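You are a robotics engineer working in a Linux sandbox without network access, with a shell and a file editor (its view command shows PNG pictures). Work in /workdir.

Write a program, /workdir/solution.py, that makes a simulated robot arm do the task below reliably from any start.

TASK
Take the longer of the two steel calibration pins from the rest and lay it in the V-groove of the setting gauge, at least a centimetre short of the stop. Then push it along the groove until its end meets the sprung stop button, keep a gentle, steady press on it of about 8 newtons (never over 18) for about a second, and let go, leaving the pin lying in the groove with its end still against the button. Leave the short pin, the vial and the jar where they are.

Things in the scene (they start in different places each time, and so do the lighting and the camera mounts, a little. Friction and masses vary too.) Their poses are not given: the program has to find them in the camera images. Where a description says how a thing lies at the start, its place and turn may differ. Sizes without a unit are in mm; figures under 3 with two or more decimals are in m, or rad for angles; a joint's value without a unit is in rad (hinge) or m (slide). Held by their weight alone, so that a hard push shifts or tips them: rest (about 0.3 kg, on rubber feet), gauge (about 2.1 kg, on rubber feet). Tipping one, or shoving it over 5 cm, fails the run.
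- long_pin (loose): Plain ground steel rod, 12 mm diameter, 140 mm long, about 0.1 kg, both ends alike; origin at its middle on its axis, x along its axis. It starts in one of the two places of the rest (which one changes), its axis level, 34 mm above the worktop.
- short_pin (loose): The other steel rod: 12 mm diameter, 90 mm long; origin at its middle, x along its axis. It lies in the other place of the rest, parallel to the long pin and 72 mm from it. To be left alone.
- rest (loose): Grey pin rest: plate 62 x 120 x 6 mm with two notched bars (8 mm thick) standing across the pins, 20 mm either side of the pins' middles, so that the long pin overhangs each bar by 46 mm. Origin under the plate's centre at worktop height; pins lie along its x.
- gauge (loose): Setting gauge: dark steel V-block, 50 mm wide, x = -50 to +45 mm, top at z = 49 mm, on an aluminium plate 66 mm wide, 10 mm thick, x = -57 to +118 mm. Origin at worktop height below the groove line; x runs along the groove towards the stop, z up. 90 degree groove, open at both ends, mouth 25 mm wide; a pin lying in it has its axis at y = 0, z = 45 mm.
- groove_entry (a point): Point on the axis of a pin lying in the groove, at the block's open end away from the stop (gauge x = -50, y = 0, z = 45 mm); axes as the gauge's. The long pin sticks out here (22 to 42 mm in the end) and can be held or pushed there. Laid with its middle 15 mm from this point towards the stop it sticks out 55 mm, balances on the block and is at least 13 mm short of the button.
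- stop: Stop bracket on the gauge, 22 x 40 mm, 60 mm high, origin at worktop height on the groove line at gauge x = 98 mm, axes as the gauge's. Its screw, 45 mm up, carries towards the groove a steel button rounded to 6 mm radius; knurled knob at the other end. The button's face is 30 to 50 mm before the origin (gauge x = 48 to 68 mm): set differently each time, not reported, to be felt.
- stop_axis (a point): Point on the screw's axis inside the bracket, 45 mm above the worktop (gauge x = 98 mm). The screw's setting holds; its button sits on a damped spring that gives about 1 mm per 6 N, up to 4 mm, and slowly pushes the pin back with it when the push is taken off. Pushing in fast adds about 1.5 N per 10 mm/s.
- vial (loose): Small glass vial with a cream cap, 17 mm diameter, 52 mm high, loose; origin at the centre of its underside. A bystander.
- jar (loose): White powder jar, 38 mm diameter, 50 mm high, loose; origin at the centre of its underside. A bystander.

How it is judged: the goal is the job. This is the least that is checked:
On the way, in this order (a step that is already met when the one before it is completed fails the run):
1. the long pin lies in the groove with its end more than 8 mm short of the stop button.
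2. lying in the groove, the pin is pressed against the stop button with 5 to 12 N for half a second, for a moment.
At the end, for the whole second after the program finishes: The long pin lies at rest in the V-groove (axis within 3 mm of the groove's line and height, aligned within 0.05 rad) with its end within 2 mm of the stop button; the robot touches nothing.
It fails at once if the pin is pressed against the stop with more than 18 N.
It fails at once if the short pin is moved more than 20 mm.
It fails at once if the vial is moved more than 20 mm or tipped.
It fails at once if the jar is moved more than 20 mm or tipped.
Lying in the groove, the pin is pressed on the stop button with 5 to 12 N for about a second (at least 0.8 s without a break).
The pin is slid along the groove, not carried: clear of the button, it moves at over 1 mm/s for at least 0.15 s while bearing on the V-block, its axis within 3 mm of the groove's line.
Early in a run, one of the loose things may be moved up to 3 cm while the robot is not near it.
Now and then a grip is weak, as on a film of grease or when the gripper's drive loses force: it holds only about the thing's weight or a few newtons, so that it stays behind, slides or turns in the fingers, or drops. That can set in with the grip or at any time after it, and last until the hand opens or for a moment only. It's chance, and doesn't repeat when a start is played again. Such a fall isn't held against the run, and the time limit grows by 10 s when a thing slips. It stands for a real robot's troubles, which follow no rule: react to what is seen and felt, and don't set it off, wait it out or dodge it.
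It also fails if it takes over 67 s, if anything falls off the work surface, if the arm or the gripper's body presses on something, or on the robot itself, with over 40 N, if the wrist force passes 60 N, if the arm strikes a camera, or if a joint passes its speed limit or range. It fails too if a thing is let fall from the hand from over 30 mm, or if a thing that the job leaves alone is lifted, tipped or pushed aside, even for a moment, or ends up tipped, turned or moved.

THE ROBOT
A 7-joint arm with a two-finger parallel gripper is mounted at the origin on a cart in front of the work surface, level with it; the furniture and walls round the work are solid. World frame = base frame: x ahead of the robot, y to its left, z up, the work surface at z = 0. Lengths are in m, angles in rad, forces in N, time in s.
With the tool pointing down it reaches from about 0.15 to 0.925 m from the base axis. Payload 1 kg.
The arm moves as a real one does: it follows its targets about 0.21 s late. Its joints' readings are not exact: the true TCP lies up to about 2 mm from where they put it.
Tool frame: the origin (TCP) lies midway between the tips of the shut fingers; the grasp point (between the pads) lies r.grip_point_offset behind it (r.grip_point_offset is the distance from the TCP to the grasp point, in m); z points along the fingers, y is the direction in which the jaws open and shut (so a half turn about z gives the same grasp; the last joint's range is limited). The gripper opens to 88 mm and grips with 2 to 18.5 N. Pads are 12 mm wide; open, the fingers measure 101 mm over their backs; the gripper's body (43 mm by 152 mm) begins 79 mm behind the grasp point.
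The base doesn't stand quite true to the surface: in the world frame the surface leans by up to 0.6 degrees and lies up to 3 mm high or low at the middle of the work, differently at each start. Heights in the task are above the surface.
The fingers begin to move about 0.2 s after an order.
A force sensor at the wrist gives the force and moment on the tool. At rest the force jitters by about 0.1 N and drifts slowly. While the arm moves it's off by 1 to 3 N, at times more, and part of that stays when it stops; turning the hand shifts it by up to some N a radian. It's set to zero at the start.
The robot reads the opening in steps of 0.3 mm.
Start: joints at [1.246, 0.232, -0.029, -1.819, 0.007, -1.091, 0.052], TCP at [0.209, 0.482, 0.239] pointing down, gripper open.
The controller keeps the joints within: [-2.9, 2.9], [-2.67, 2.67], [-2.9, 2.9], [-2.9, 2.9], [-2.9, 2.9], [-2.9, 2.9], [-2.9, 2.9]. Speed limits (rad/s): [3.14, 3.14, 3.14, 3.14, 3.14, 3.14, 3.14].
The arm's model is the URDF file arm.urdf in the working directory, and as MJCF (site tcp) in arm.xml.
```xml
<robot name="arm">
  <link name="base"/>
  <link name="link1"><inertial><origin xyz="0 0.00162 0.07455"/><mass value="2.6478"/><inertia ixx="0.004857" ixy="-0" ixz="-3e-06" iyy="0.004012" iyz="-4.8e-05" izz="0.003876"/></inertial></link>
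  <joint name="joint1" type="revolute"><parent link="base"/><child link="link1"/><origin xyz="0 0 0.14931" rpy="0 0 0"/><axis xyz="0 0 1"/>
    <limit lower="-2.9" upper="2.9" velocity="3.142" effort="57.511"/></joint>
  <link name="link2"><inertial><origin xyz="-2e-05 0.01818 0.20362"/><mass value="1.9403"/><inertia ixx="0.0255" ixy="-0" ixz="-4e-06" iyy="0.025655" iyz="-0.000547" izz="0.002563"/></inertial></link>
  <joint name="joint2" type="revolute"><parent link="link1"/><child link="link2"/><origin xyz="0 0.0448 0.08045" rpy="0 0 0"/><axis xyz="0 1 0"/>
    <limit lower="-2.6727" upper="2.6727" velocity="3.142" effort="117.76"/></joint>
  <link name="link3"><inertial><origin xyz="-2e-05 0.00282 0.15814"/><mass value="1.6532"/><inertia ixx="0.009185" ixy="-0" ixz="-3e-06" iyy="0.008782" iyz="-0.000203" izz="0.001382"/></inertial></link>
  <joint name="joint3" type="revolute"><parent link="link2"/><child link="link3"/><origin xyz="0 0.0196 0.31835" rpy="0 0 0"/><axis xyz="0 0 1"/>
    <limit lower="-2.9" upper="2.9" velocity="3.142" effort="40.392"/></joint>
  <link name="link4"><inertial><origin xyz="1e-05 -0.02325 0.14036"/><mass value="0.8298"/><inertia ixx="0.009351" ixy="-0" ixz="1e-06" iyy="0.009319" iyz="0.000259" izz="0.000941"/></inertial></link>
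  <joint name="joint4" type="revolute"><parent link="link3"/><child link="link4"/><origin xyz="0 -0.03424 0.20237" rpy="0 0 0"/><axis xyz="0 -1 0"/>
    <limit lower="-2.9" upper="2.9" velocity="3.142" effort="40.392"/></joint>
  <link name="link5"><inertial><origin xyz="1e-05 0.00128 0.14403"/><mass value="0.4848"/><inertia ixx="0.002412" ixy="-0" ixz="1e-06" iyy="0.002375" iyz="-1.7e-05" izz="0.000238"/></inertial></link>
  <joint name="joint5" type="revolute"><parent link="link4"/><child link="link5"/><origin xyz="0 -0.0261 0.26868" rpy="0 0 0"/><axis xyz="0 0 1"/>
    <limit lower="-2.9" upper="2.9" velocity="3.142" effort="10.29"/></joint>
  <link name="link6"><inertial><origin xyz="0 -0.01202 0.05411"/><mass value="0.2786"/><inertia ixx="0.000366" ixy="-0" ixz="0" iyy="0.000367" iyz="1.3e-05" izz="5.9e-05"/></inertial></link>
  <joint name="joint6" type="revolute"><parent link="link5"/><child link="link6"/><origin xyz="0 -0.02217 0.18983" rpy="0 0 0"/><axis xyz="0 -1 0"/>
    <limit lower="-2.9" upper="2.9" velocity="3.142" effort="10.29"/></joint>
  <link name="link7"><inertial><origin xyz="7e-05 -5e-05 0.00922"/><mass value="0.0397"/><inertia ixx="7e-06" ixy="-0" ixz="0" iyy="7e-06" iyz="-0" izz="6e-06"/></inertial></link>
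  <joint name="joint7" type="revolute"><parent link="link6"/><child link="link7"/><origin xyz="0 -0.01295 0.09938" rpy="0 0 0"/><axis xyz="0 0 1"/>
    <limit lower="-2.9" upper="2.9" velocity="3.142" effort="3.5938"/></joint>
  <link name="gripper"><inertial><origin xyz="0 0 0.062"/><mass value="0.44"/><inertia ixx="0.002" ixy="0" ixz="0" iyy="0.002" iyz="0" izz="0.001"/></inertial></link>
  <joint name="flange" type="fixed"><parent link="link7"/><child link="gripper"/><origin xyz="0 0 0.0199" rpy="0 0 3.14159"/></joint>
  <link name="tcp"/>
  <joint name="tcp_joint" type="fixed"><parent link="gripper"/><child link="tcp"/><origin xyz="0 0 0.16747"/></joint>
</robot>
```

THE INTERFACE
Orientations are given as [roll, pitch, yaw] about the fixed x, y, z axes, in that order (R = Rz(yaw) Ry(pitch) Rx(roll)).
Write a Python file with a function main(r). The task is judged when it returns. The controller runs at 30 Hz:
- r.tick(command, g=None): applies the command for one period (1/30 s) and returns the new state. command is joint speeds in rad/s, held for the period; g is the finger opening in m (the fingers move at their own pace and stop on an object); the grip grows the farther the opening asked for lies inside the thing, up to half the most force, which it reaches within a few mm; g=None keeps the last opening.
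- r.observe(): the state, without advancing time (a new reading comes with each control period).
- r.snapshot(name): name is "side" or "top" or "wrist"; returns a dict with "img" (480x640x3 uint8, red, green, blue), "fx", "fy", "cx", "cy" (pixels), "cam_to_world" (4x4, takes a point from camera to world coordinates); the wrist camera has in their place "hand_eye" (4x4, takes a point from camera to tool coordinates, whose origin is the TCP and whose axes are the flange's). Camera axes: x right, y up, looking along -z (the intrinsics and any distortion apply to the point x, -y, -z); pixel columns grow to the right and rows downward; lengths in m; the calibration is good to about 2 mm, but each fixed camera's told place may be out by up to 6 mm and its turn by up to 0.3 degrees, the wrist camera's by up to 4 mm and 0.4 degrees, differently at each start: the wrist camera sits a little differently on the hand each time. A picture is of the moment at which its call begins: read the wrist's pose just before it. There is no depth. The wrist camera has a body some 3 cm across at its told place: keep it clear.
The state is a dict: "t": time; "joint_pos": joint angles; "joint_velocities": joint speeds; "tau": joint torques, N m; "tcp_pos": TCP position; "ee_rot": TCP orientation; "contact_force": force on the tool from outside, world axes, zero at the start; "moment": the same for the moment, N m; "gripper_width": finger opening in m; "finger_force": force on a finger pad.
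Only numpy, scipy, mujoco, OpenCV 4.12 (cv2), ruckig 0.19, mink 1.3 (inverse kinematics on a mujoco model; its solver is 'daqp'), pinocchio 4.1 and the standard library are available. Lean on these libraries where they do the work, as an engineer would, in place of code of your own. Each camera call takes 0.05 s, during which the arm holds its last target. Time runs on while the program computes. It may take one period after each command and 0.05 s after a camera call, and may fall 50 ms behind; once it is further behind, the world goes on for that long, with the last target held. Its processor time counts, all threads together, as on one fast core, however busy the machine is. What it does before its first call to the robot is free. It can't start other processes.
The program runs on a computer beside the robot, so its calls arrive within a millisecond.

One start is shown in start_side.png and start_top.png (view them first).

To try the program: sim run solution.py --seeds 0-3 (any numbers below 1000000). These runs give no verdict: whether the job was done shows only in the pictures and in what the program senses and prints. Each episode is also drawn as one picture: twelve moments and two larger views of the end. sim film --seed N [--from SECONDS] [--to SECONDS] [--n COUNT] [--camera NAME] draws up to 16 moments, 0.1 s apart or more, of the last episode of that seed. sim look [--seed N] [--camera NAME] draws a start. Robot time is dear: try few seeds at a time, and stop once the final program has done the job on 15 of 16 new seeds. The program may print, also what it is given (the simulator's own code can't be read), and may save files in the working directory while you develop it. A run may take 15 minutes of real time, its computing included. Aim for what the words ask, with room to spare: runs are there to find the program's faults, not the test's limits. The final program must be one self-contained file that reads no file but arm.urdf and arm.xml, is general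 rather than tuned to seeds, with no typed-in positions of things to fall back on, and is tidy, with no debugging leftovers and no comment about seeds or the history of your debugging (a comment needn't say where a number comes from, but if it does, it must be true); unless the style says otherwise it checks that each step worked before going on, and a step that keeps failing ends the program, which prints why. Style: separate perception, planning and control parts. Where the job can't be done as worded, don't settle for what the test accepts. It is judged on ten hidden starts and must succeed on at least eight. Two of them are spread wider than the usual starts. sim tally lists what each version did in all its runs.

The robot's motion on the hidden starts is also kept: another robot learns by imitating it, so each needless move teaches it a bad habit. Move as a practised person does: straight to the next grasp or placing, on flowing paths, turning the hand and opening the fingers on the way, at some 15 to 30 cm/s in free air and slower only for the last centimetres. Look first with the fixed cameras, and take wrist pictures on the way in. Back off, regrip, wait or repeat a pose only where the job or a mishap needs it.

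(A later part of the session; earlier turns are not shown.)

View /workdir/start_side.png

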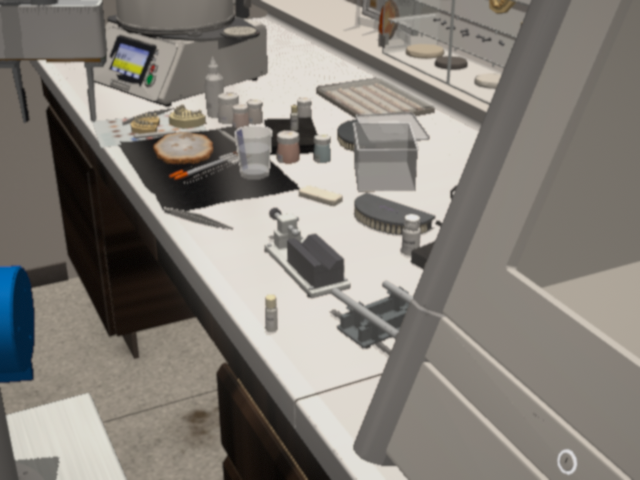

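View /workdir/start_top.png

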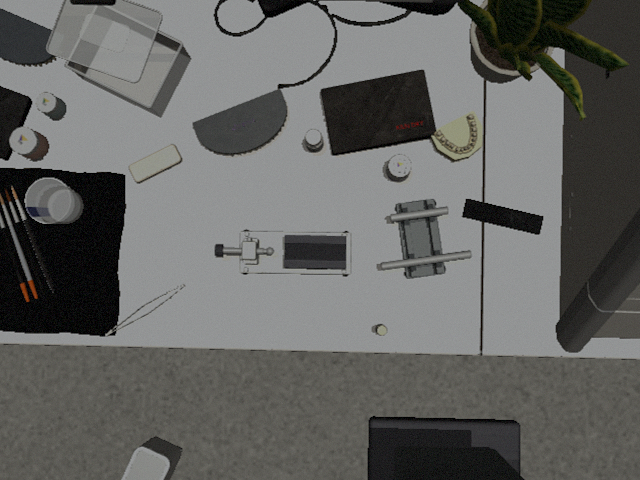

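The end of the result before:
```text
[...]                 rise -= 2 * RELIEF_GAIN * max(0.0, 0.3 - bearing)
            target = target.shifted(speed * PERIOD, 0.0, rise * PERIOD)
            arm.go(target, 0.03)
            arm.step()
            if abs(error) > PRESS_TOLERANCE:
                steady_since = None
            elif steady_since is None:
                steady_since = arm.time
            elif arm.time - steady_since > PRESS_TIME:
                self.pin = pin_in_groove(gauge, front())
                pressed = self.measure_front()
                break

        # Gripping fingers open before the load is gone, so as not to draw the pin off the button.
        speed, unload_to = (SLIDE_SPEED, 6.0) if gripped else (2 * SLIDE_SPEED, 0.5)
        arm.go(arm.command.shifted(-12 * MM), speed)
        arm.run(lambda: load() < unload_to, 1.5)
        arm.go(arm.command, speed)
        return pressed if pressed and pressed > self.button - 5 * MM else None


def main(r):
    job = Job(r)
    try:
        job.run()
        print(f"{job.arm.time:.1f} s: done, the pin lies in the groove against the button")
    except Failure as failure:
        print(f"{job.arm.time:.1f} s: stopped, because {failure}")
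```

```bash
cd /workdir; md5sum solution.py; sim run solution.py --seeds 300-303; sim film --seed 300 --camera top --n 2; sim film --help | head -20
```

```text
ea821b4a7811504853a8665b13df5a19  solution.py
seed 300: ran (15.87 s, 0.17 s of it while the program computed)
  peaks (forces smoothed over 0.04 s; joint_speed as a share of its limit): {'wrist_N': 8.87, 'joint_speed': 0.23}
  printed:
    14.5 s: done, the pin lies in the groove against the button
seed 301: ran (14.8 s, 0.17 s of it while the program computed)
  peaks (forces smoothed over 0.04 s; joint_speed as a share of its limit): {'wrist_N': 8.03, 'joint_speed': 0.18}
  printed:
    13.4 s: done, the pin lies in the groove against the button
seed 302: ran (14.53 s, 0.18 s of it while the program computed)
  peaks (forces smoothed over 0.04 s; joint_speed as a share of its limit): {'wrist_N': 8.09, 'joint_speed': 0.22}
  printed:
    13.2 s: done, the pin lies in the groove against the button
seed 303: ran (17.29 s, 0.17 s of it while the program computed)
  peaks (forces smoothed over 0.04 s; joint_speed as a share of its limit): {'wrist_N': 8.1, 'joint_speed': 0.2}
  printed:
    15.9 s: done, the pin lies in the groove against the button
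seed 300 drawn, picture: /workdir/pics/film_52_300.png
seed 301 drawn, picture: /workdir/pics/film_52_301.png
seed 302 drawn, picture: /workdir/pics/film_52_302.png
seed 303 drawn, picture: /workdir/pics/film_52_303.png
4 run
picture: /workdir/pics/part_0_300.png
usage: sim film [-h] [--seed SEED] [--from START] [--to STOP] [--n N]
                [--camera CAMERA]

options:
  -h, --help       show this help message and exit
  --seed SEED
  --from START
  --to STOP
  --n N
  --camera CAMERA
```

```bash
cd /workdir; cat > chk.py <<'EOF'
import sys,subprocess,cv2,numpy as np,glob
rows=[]
for s in sys.argv[1:]:
    f=subprocess.run(['sim','film','--seed',s,'--camera','top','--n','2'],capture_output=True,text=True).stdout.split()[-1]
    a=cv2.imread(f);print(a.shape)
    e=cv2.imread(sorted(glob.glob('pics/film_*_%s.png'%s))[-1])[675:,:600]
    a=a[:,:a.shape[1]] ; h=450
    rows.append(np.hstack([cv2.resize(a,(a.shape[1]*h//a.shape[0],h)),e]))
cv2.imwrite('m.png',np.vstack(rows))
EOF
python3 chk.py 300 301 302 303
```

View /workdir/m.png

```text
(450, 1200, 3)
(450, 1200, 3)
(450, 1200, 3)
(450, 1200, 3)
```

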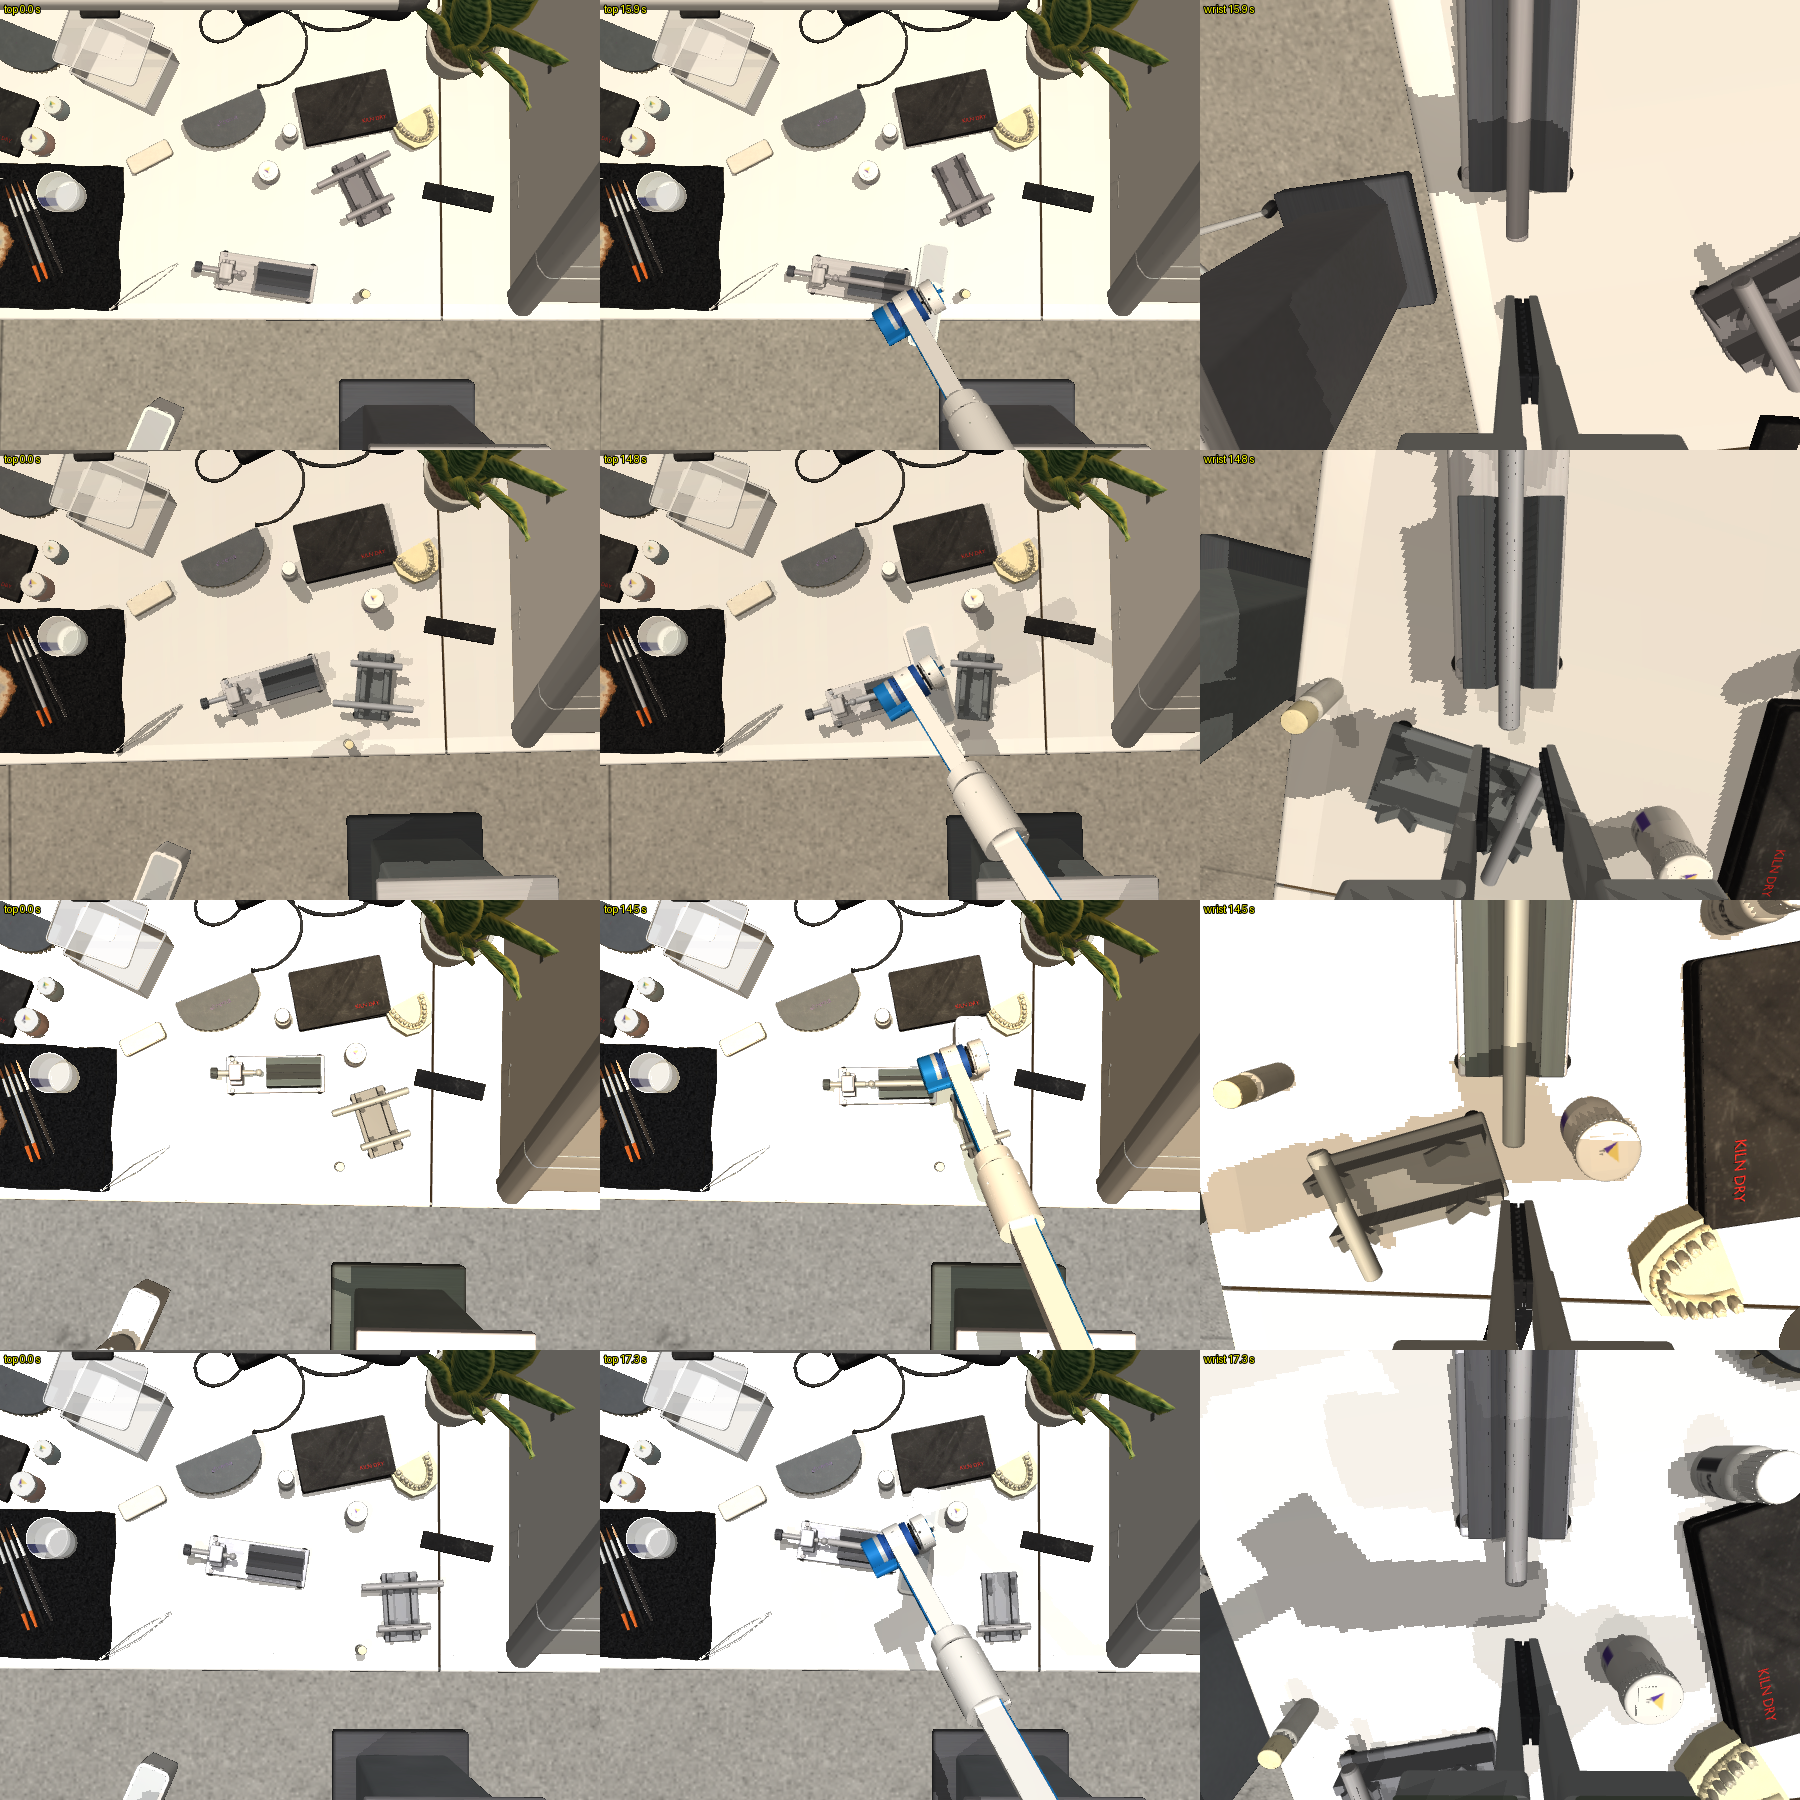

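```bash
cd /workdir; sim run solution.py --seeds 304-307 | grep -v drawn; python3 chk.py 304 305 306 307 >/dev/null
```

View /workdir/m.png

```text
seed 304: ran (14.95 s, 0.18 s of it while the program computed)
  peaks (forces smoothed over 0.04 s; joint_speed as a share of its limit): {'wrist_N': 8.22, 'joint_speed': 0.2}
  printed:
    13.6 s: done, the pin lies in the groove against the button
seed 305: ran (16.3 s, 0.22 s of it while the program computed)
  peaks (forces smoothed over 0.04 s; joint_speed as a share of its limit): {'wrist_N': 8.18, 'joint_speed': 0.19}
  printed:
    14.9 s: done, the pin lies in the groove against the button
seed 306: ran (16.47 s, 0.17 s of it while the program computed)
  peaks (forces smoothed over 0.04 s; joint_speed as a share of its limit): {'wrist_N': 7.84, 'joint_speed': 0.16}
  printed:
    4.5 s: the room behind the groove now calls for a grip nearer the pin's end
    15.1 s: done, the pin lies in the groove against the button
seed 307: ran (17.53 s, 0.15 s of it while the program computed)
  peaks (forces smoothed over 0.04 s; joint_speed as a share of its limit): {'wrist_N': 8.24, 'joint_speed': 0.18}
  printed:
    6.8 s: the pin slipped in the fingers
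    16.2 s: done, the pin lies in the groove against the button
4 run
```

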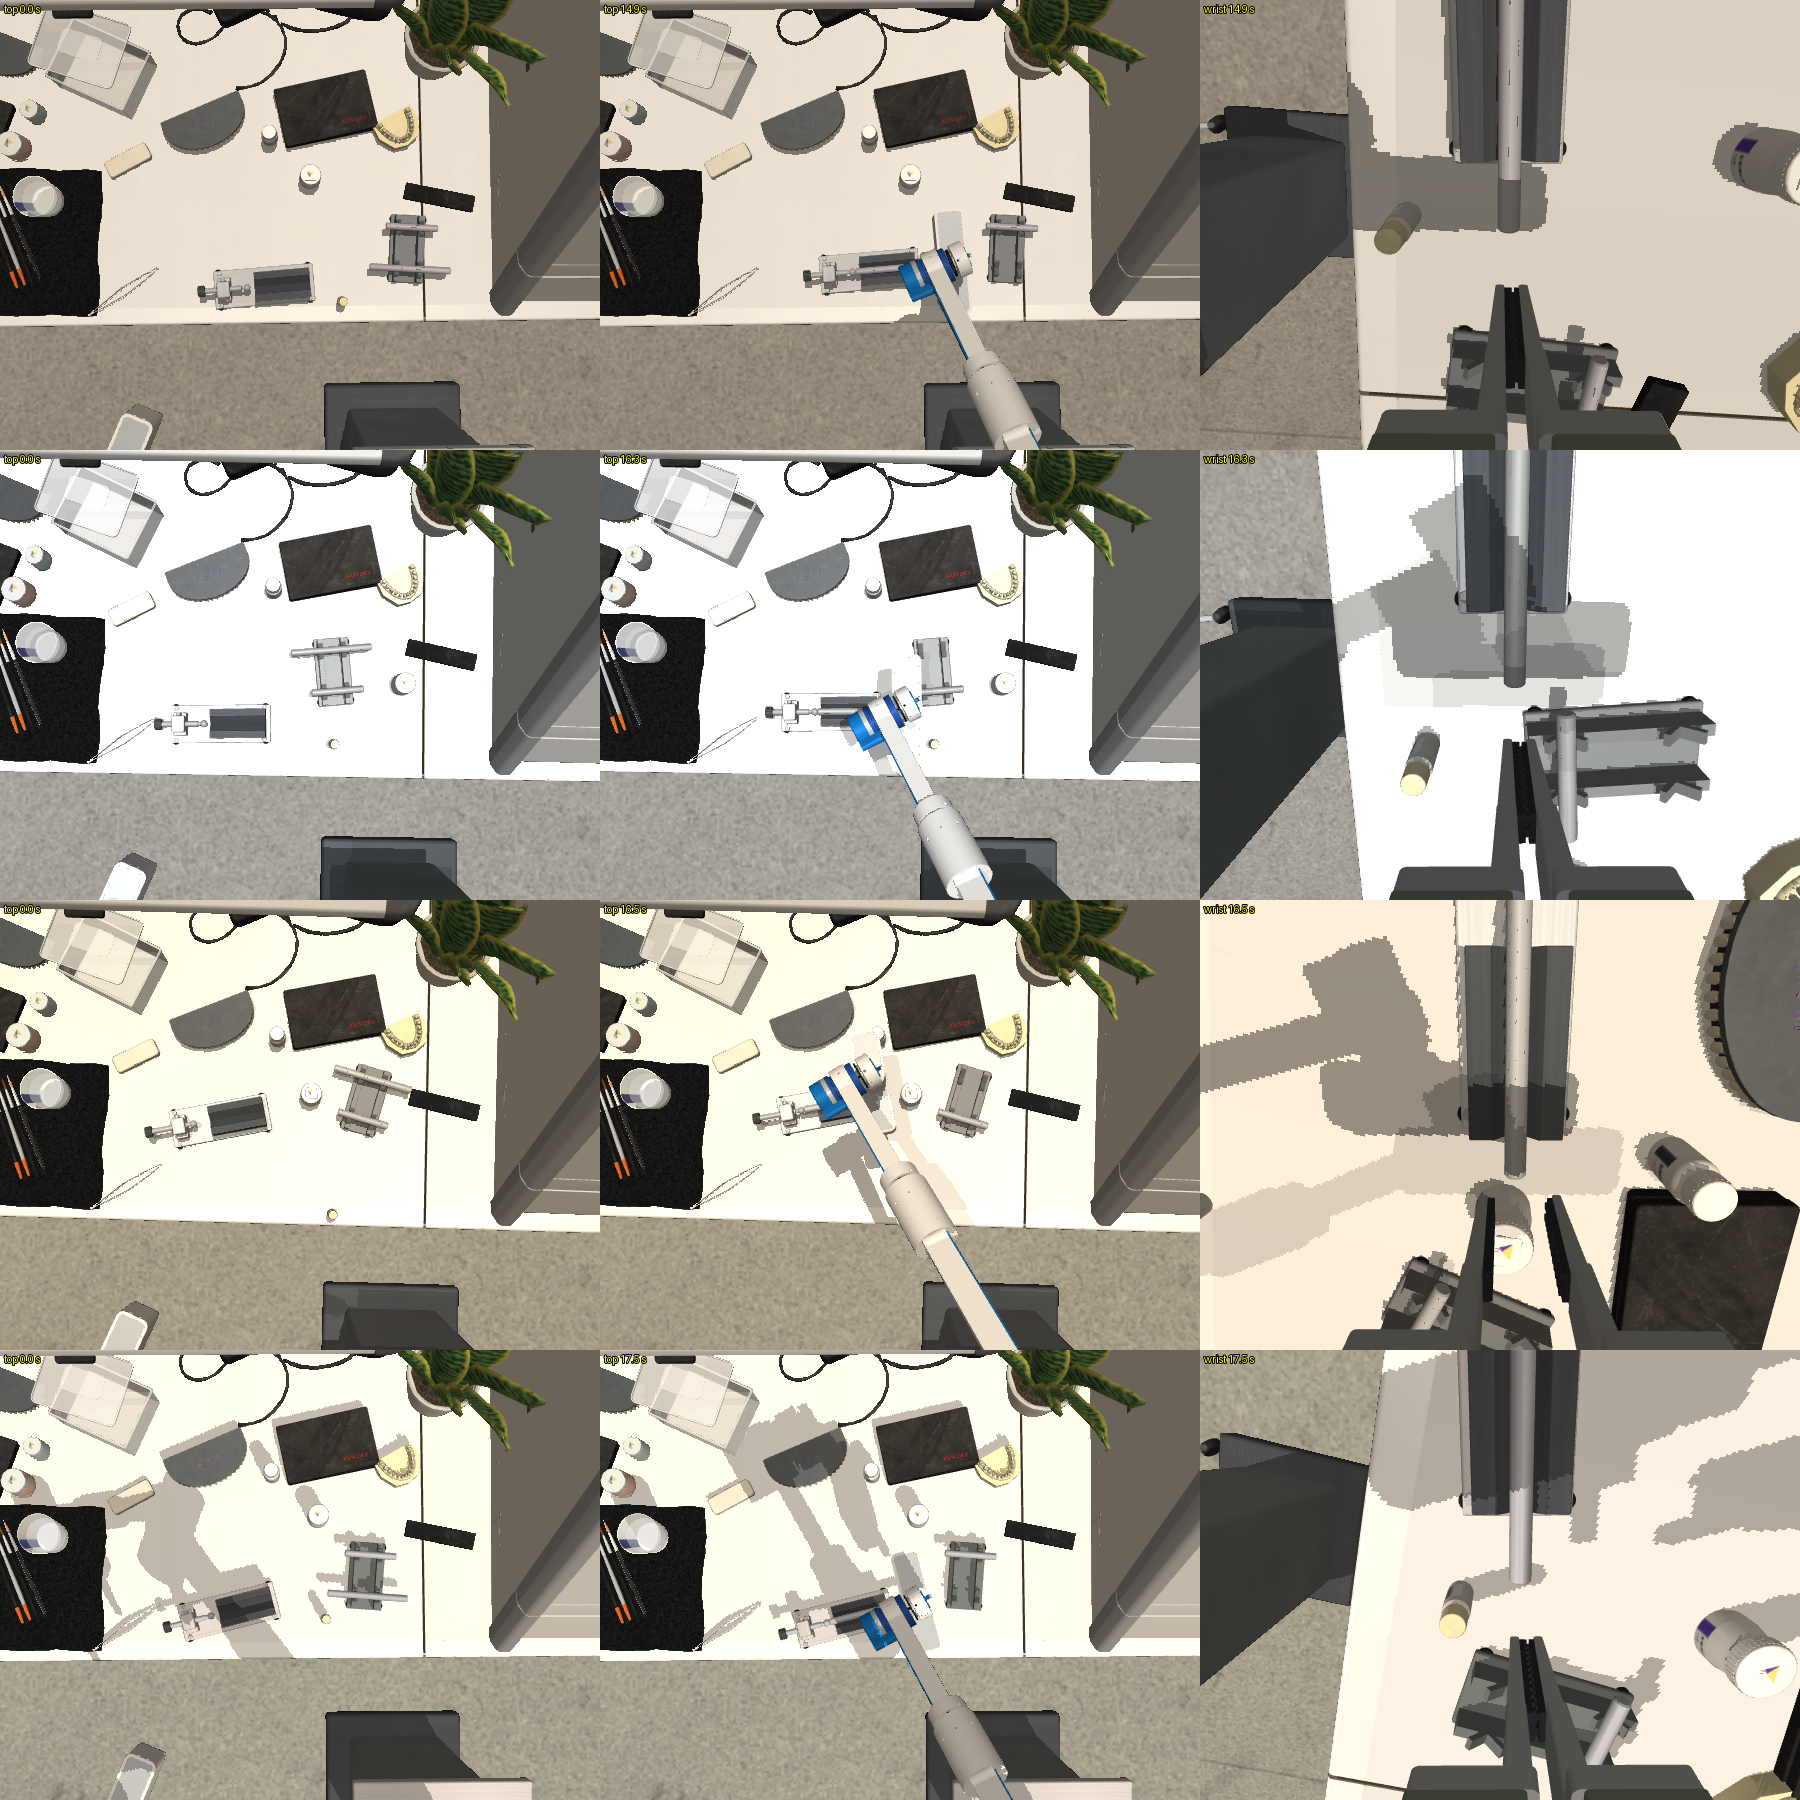

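```bash
cd /workdir; sim run solution.py --seeds 308-311 | grep -v drawn; python3 chk.py 308 309 310 311 >/dev/null
```

View /workdir/m.png

```text
seed 308: ran (15.77 s, 0.18 s of it while the program computed)
  peaks (forces smoothed over 0.04 s; joint_speed as a share of its limit): {'wrist_N': 7.95, 'joint_speed': 0.2}
  printed:
    14.4 s: done, the pin lies in the groove against the button
seed 309: ran (16.43 s, 0.18 s of it while the program computed)
  peaks (forces smoothed over 0.04 s; joint_speed as a share of its limit): {'wrist_N': 8.13, 'joint_speed': 0.19}
  printed:
    15.1 s: done, the pin lies in the groove against the button
seed 310: ran (16.77 s, 0.18 s of it while the program computed)
  peaks (forces smoothed over 0.04 s; joint_speed as a share of its limit): {'wrist_N': 7.98, 'joint_speed': 0.19}
  printed:
    15.4 s: done, the pin lies in the groove against the button
seed 311: ran (14.87 s, 0.11 s of it while the program computed)
  peaks (forces smoothed over 0.04 s; joint_speed as a share of its limit): {'wrist_N': 7.97, 'joint_speed': 0.17}
  printed:
    13.5 s: done, the pin lies in the groove against the button
4 run
```

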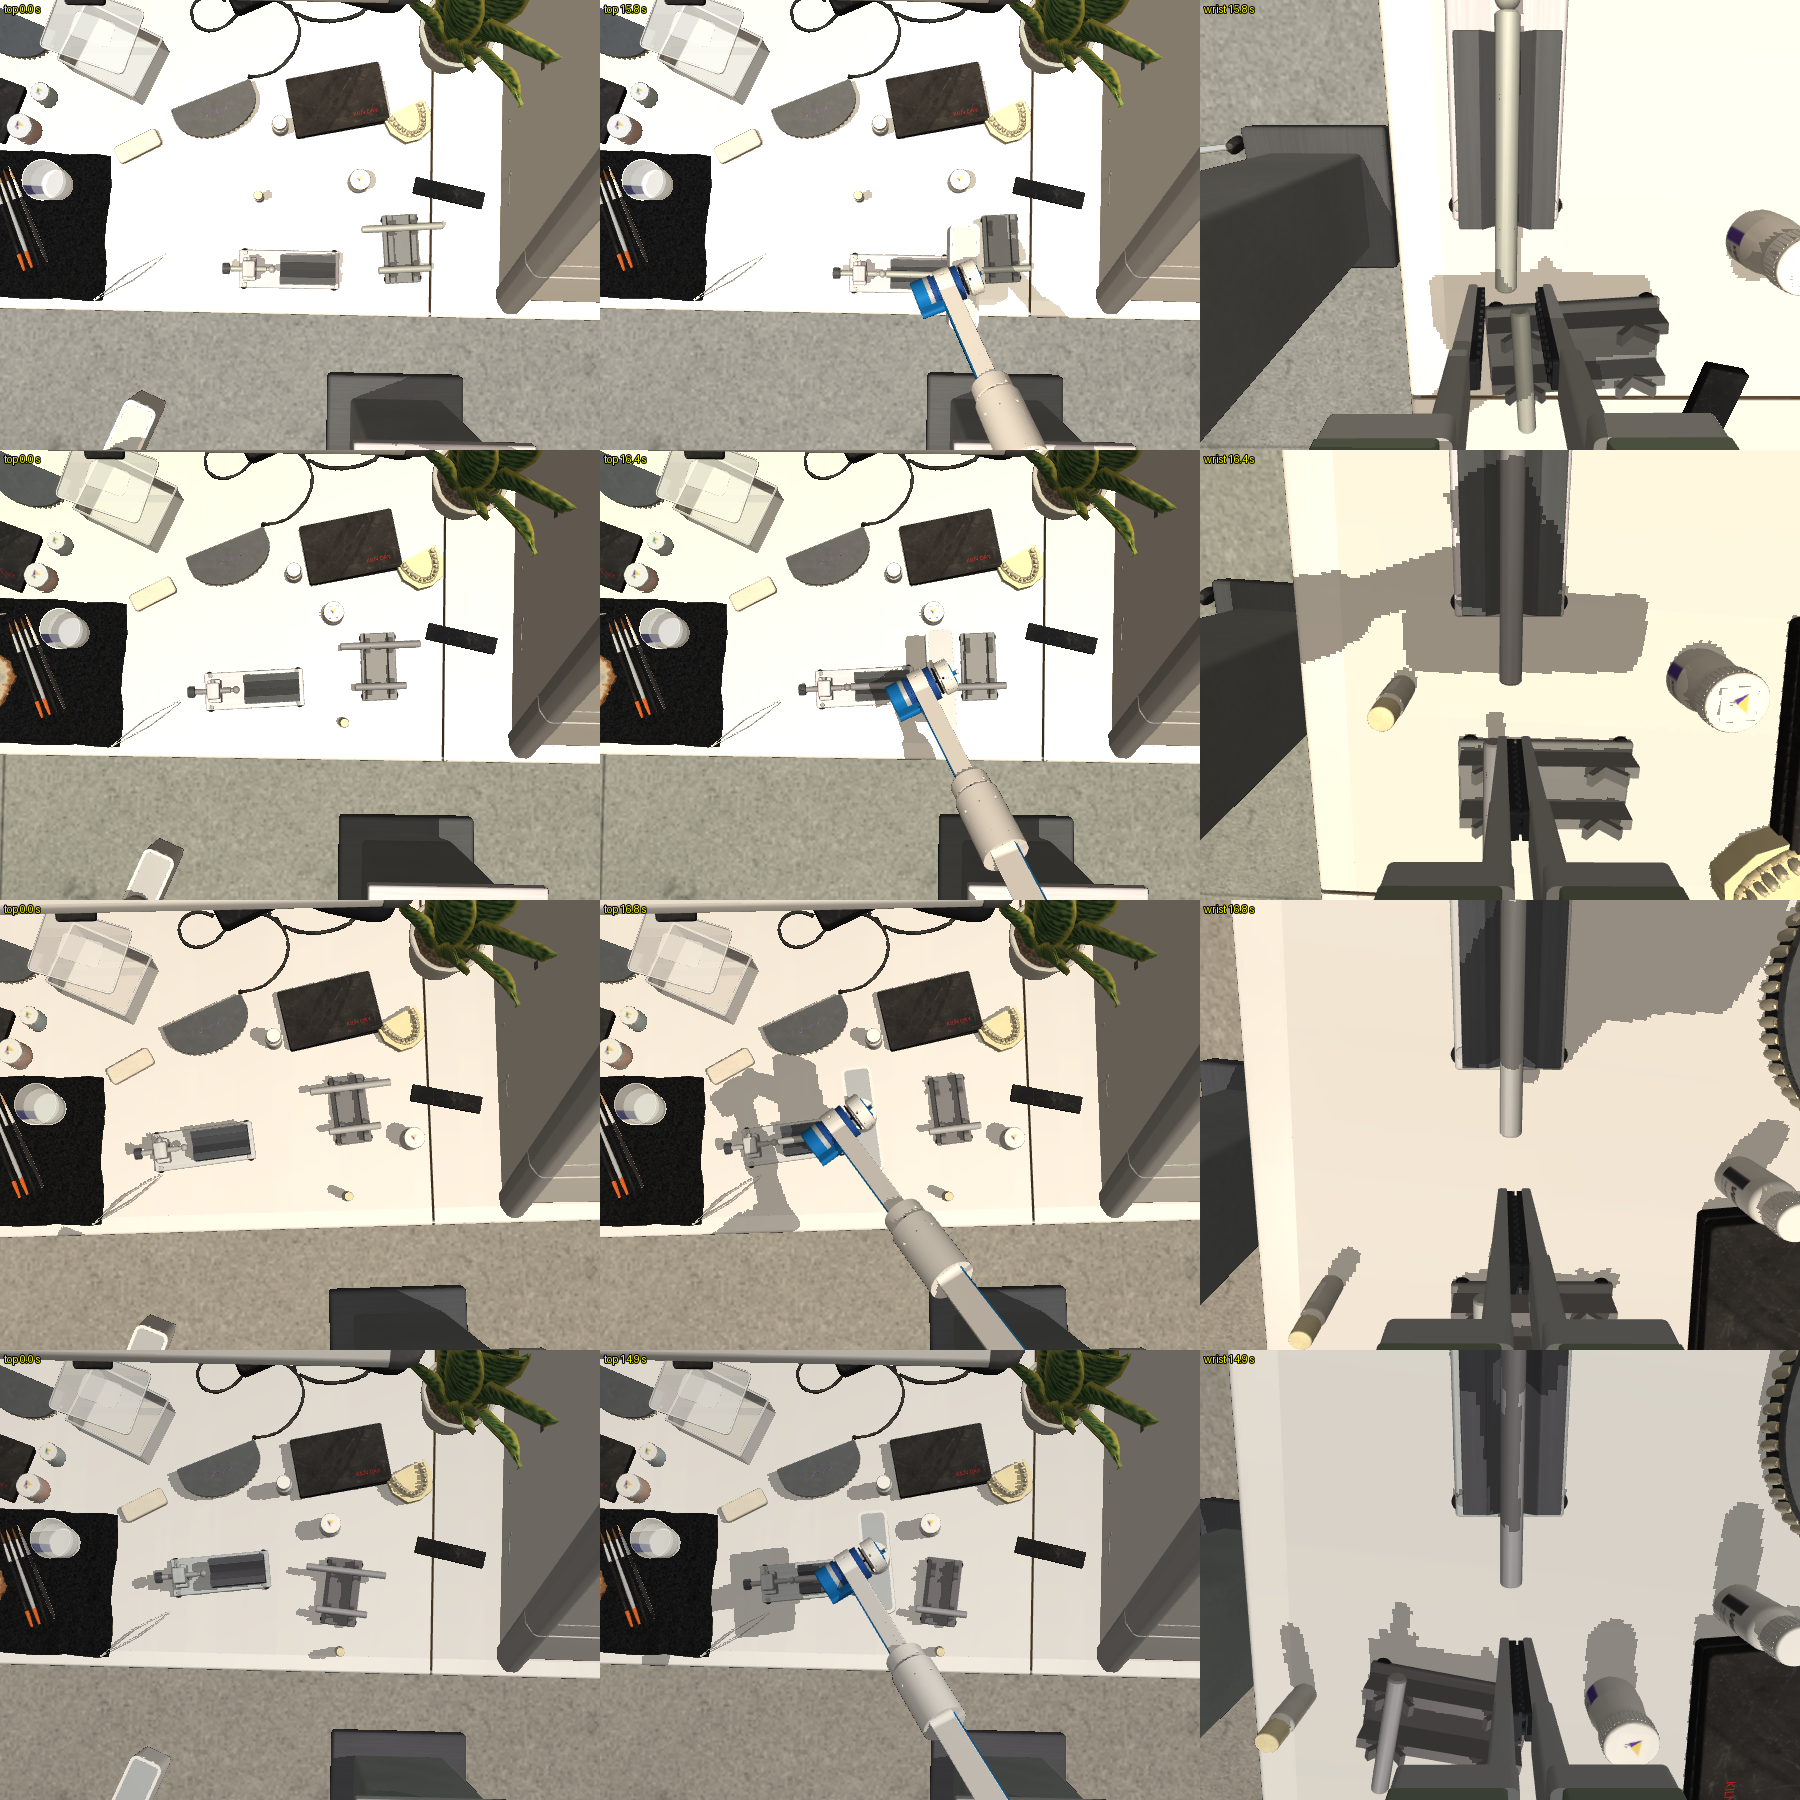

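```bash
cd /workdir; sim run solution.py --seeds 312-315 | grep -v drawn; python3 chk.py 312 313 314 315 >/dev/null; md5sum solution.py; sim tally | tail -40
```

View /workdir/m.png

```text
seed 312: ran (15.44 s, 0.17 s of it while the program computed)
  peaks (forces smoothed over 0.04 s; joint_speed as a share of its limit): {'wrist_N': 8.65, 'joint_speed': 0.22}
  printed:
    14.1 s: done, the pin lies in the groove against the button
seed 313: ran (15.65 s, 0.18 s of it while the program computed)
  peaks (forces smoothed over 0.04 s; joint_speed as a share of its limit): {'wrist_N': 8.12, 'joint_speed': 0.21}
  printed:
    14.3 s: done, the pin lies in the groove against the button
seed 314: ran (16.37 s, 0.18 s of it while the program computed)
  peaks (forces smoothed over 0.04 s; joint_speed as a share of its limit): {'wrist_N': 8.21, 'joint_speed': 0.22}
  printed:
    15.0 s: done, the pin lies in the groove against the button
seed 315: ran (16.04 s, 0.19 s of it while the program computed)
  peaks (forces smoothed over 0.04 s; joint_speed as a share of its limit): {'wrist_N': 8.03, 'joint_speed': 0.18}
  printed:
    14.7 s: done, the pin lies in the groove against the button
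4 run
ea821b4a7811504853a8665b13df5a19  solution.py
versions 1-6: 15 runs
version 7, try.py: 4 runs, on seeds 9-12; peak wrist force 15 N, highest fall 21 mm, largest shift of a thing to be left alone 95 mm
version 8, try.py: 4 runs, on seeds 13-16; peak wrist force 11 N, highest fall 0 mm, largest shift of a thing to be left alone 0 mm
version 9, try.py: 3 runs, on seeds 16-17,98; peak wrist force 0 N, highest fall 0 mm, largest shift of a thing to be left alone 0 mm
version 10, try.py: 3 runs, on seeds 16-17,98; peak wrist force 13 N, highest fall 0 mm, largest shift of a thing to be left alone 0 mm
version 11, try.py: 1 runs, on seeds 98; peak wrist force 8 N, highest fall 0 mm, largest shift of a thing to be left alone 0 mm
version 12, try.py: 3 runs, on seeds 12,16-17; peak wrist force 13 N, highest fall 0 mm, largest shift of a thing to be left alone 0 mm
version 13, try.py: 3 runs, on seeds 9,20-21; peak wrist force 10 N, highest fall 28 mm, largest shift of a thing to be left alone 0 mm
version 14, try.py: 4 runs, on seeds 22-25; peak wrist force 10 N, highest fall 11 mm, largest shift of a thing to be left alone 0 mm
version 15, try.py: 2 runs, on seeds 22,24; peak wrist force 14 N, highest fall 11 mm, largest shift of a thing to be left alone 0 mm
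version 16, try.py: 2 runs, on seeds 23,98; peak wrist force 9 N, highest fall 0 mm, largest shift of a thing to be left alone 0 mm
version 17, try.py: 4 runs, on seeds 200-203; peak wrist force 8 N, highest fall 0 mm, largest shift of a thing to be left alone 0 mm
version 18, solution.py as it stands: 16 runs, on seeds 300-315; peak wrist force 9 N, highest fall 0 mm, largest shift of a thing to be left alone 0 mm
```

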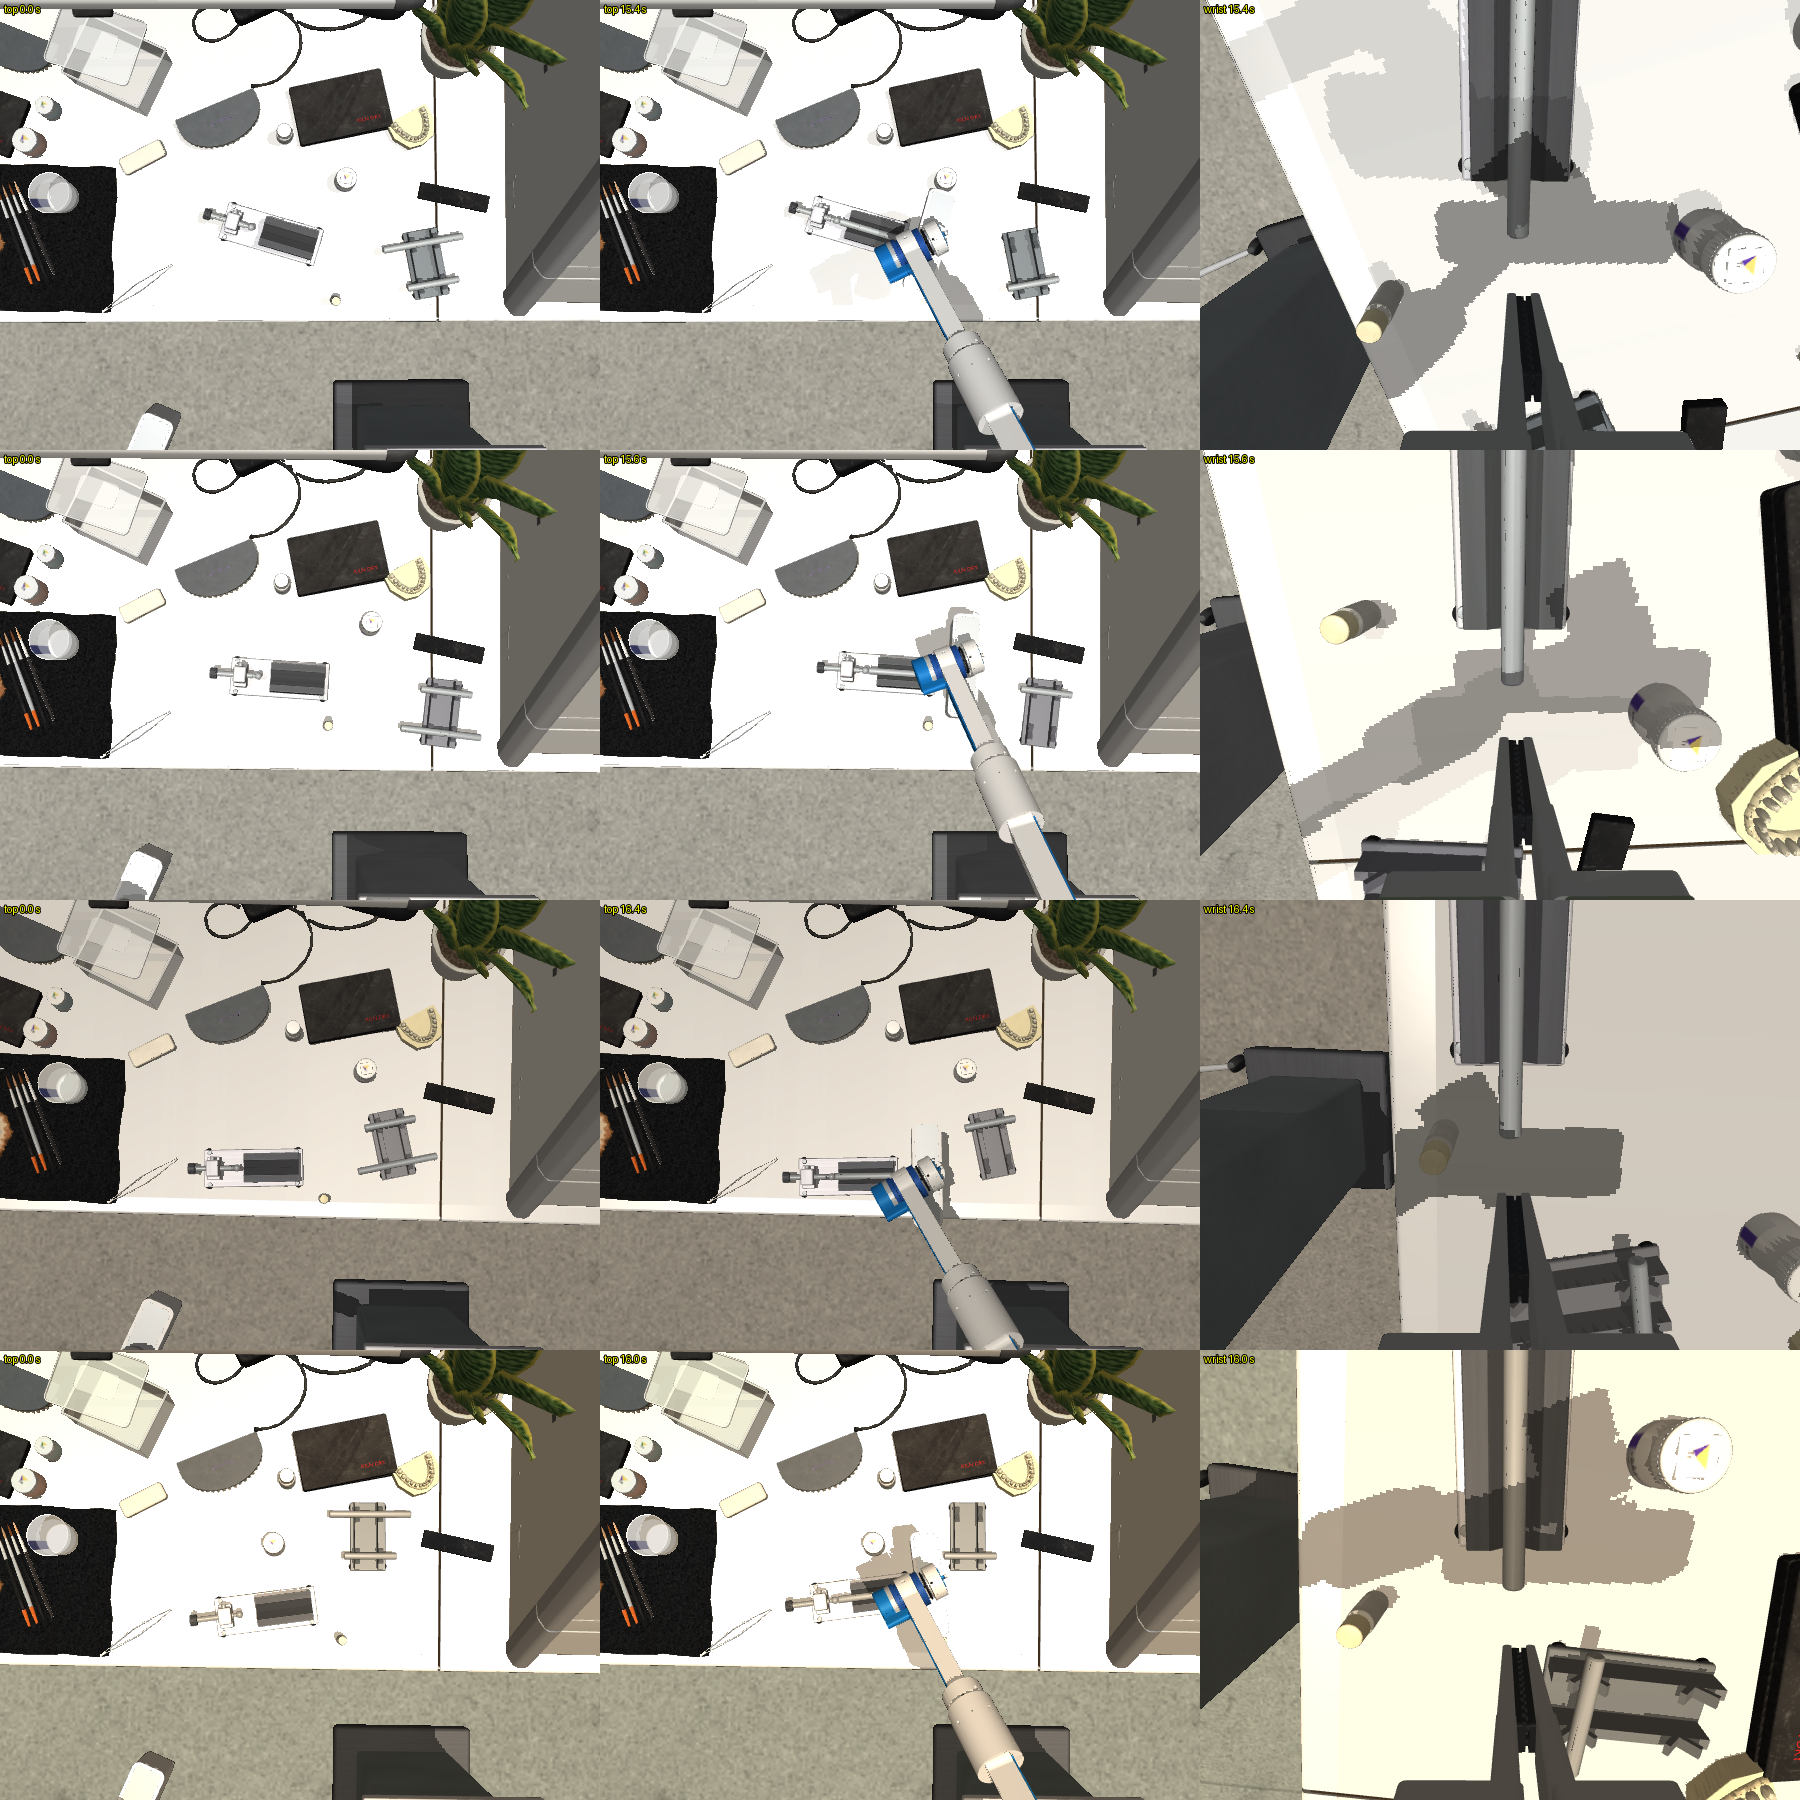

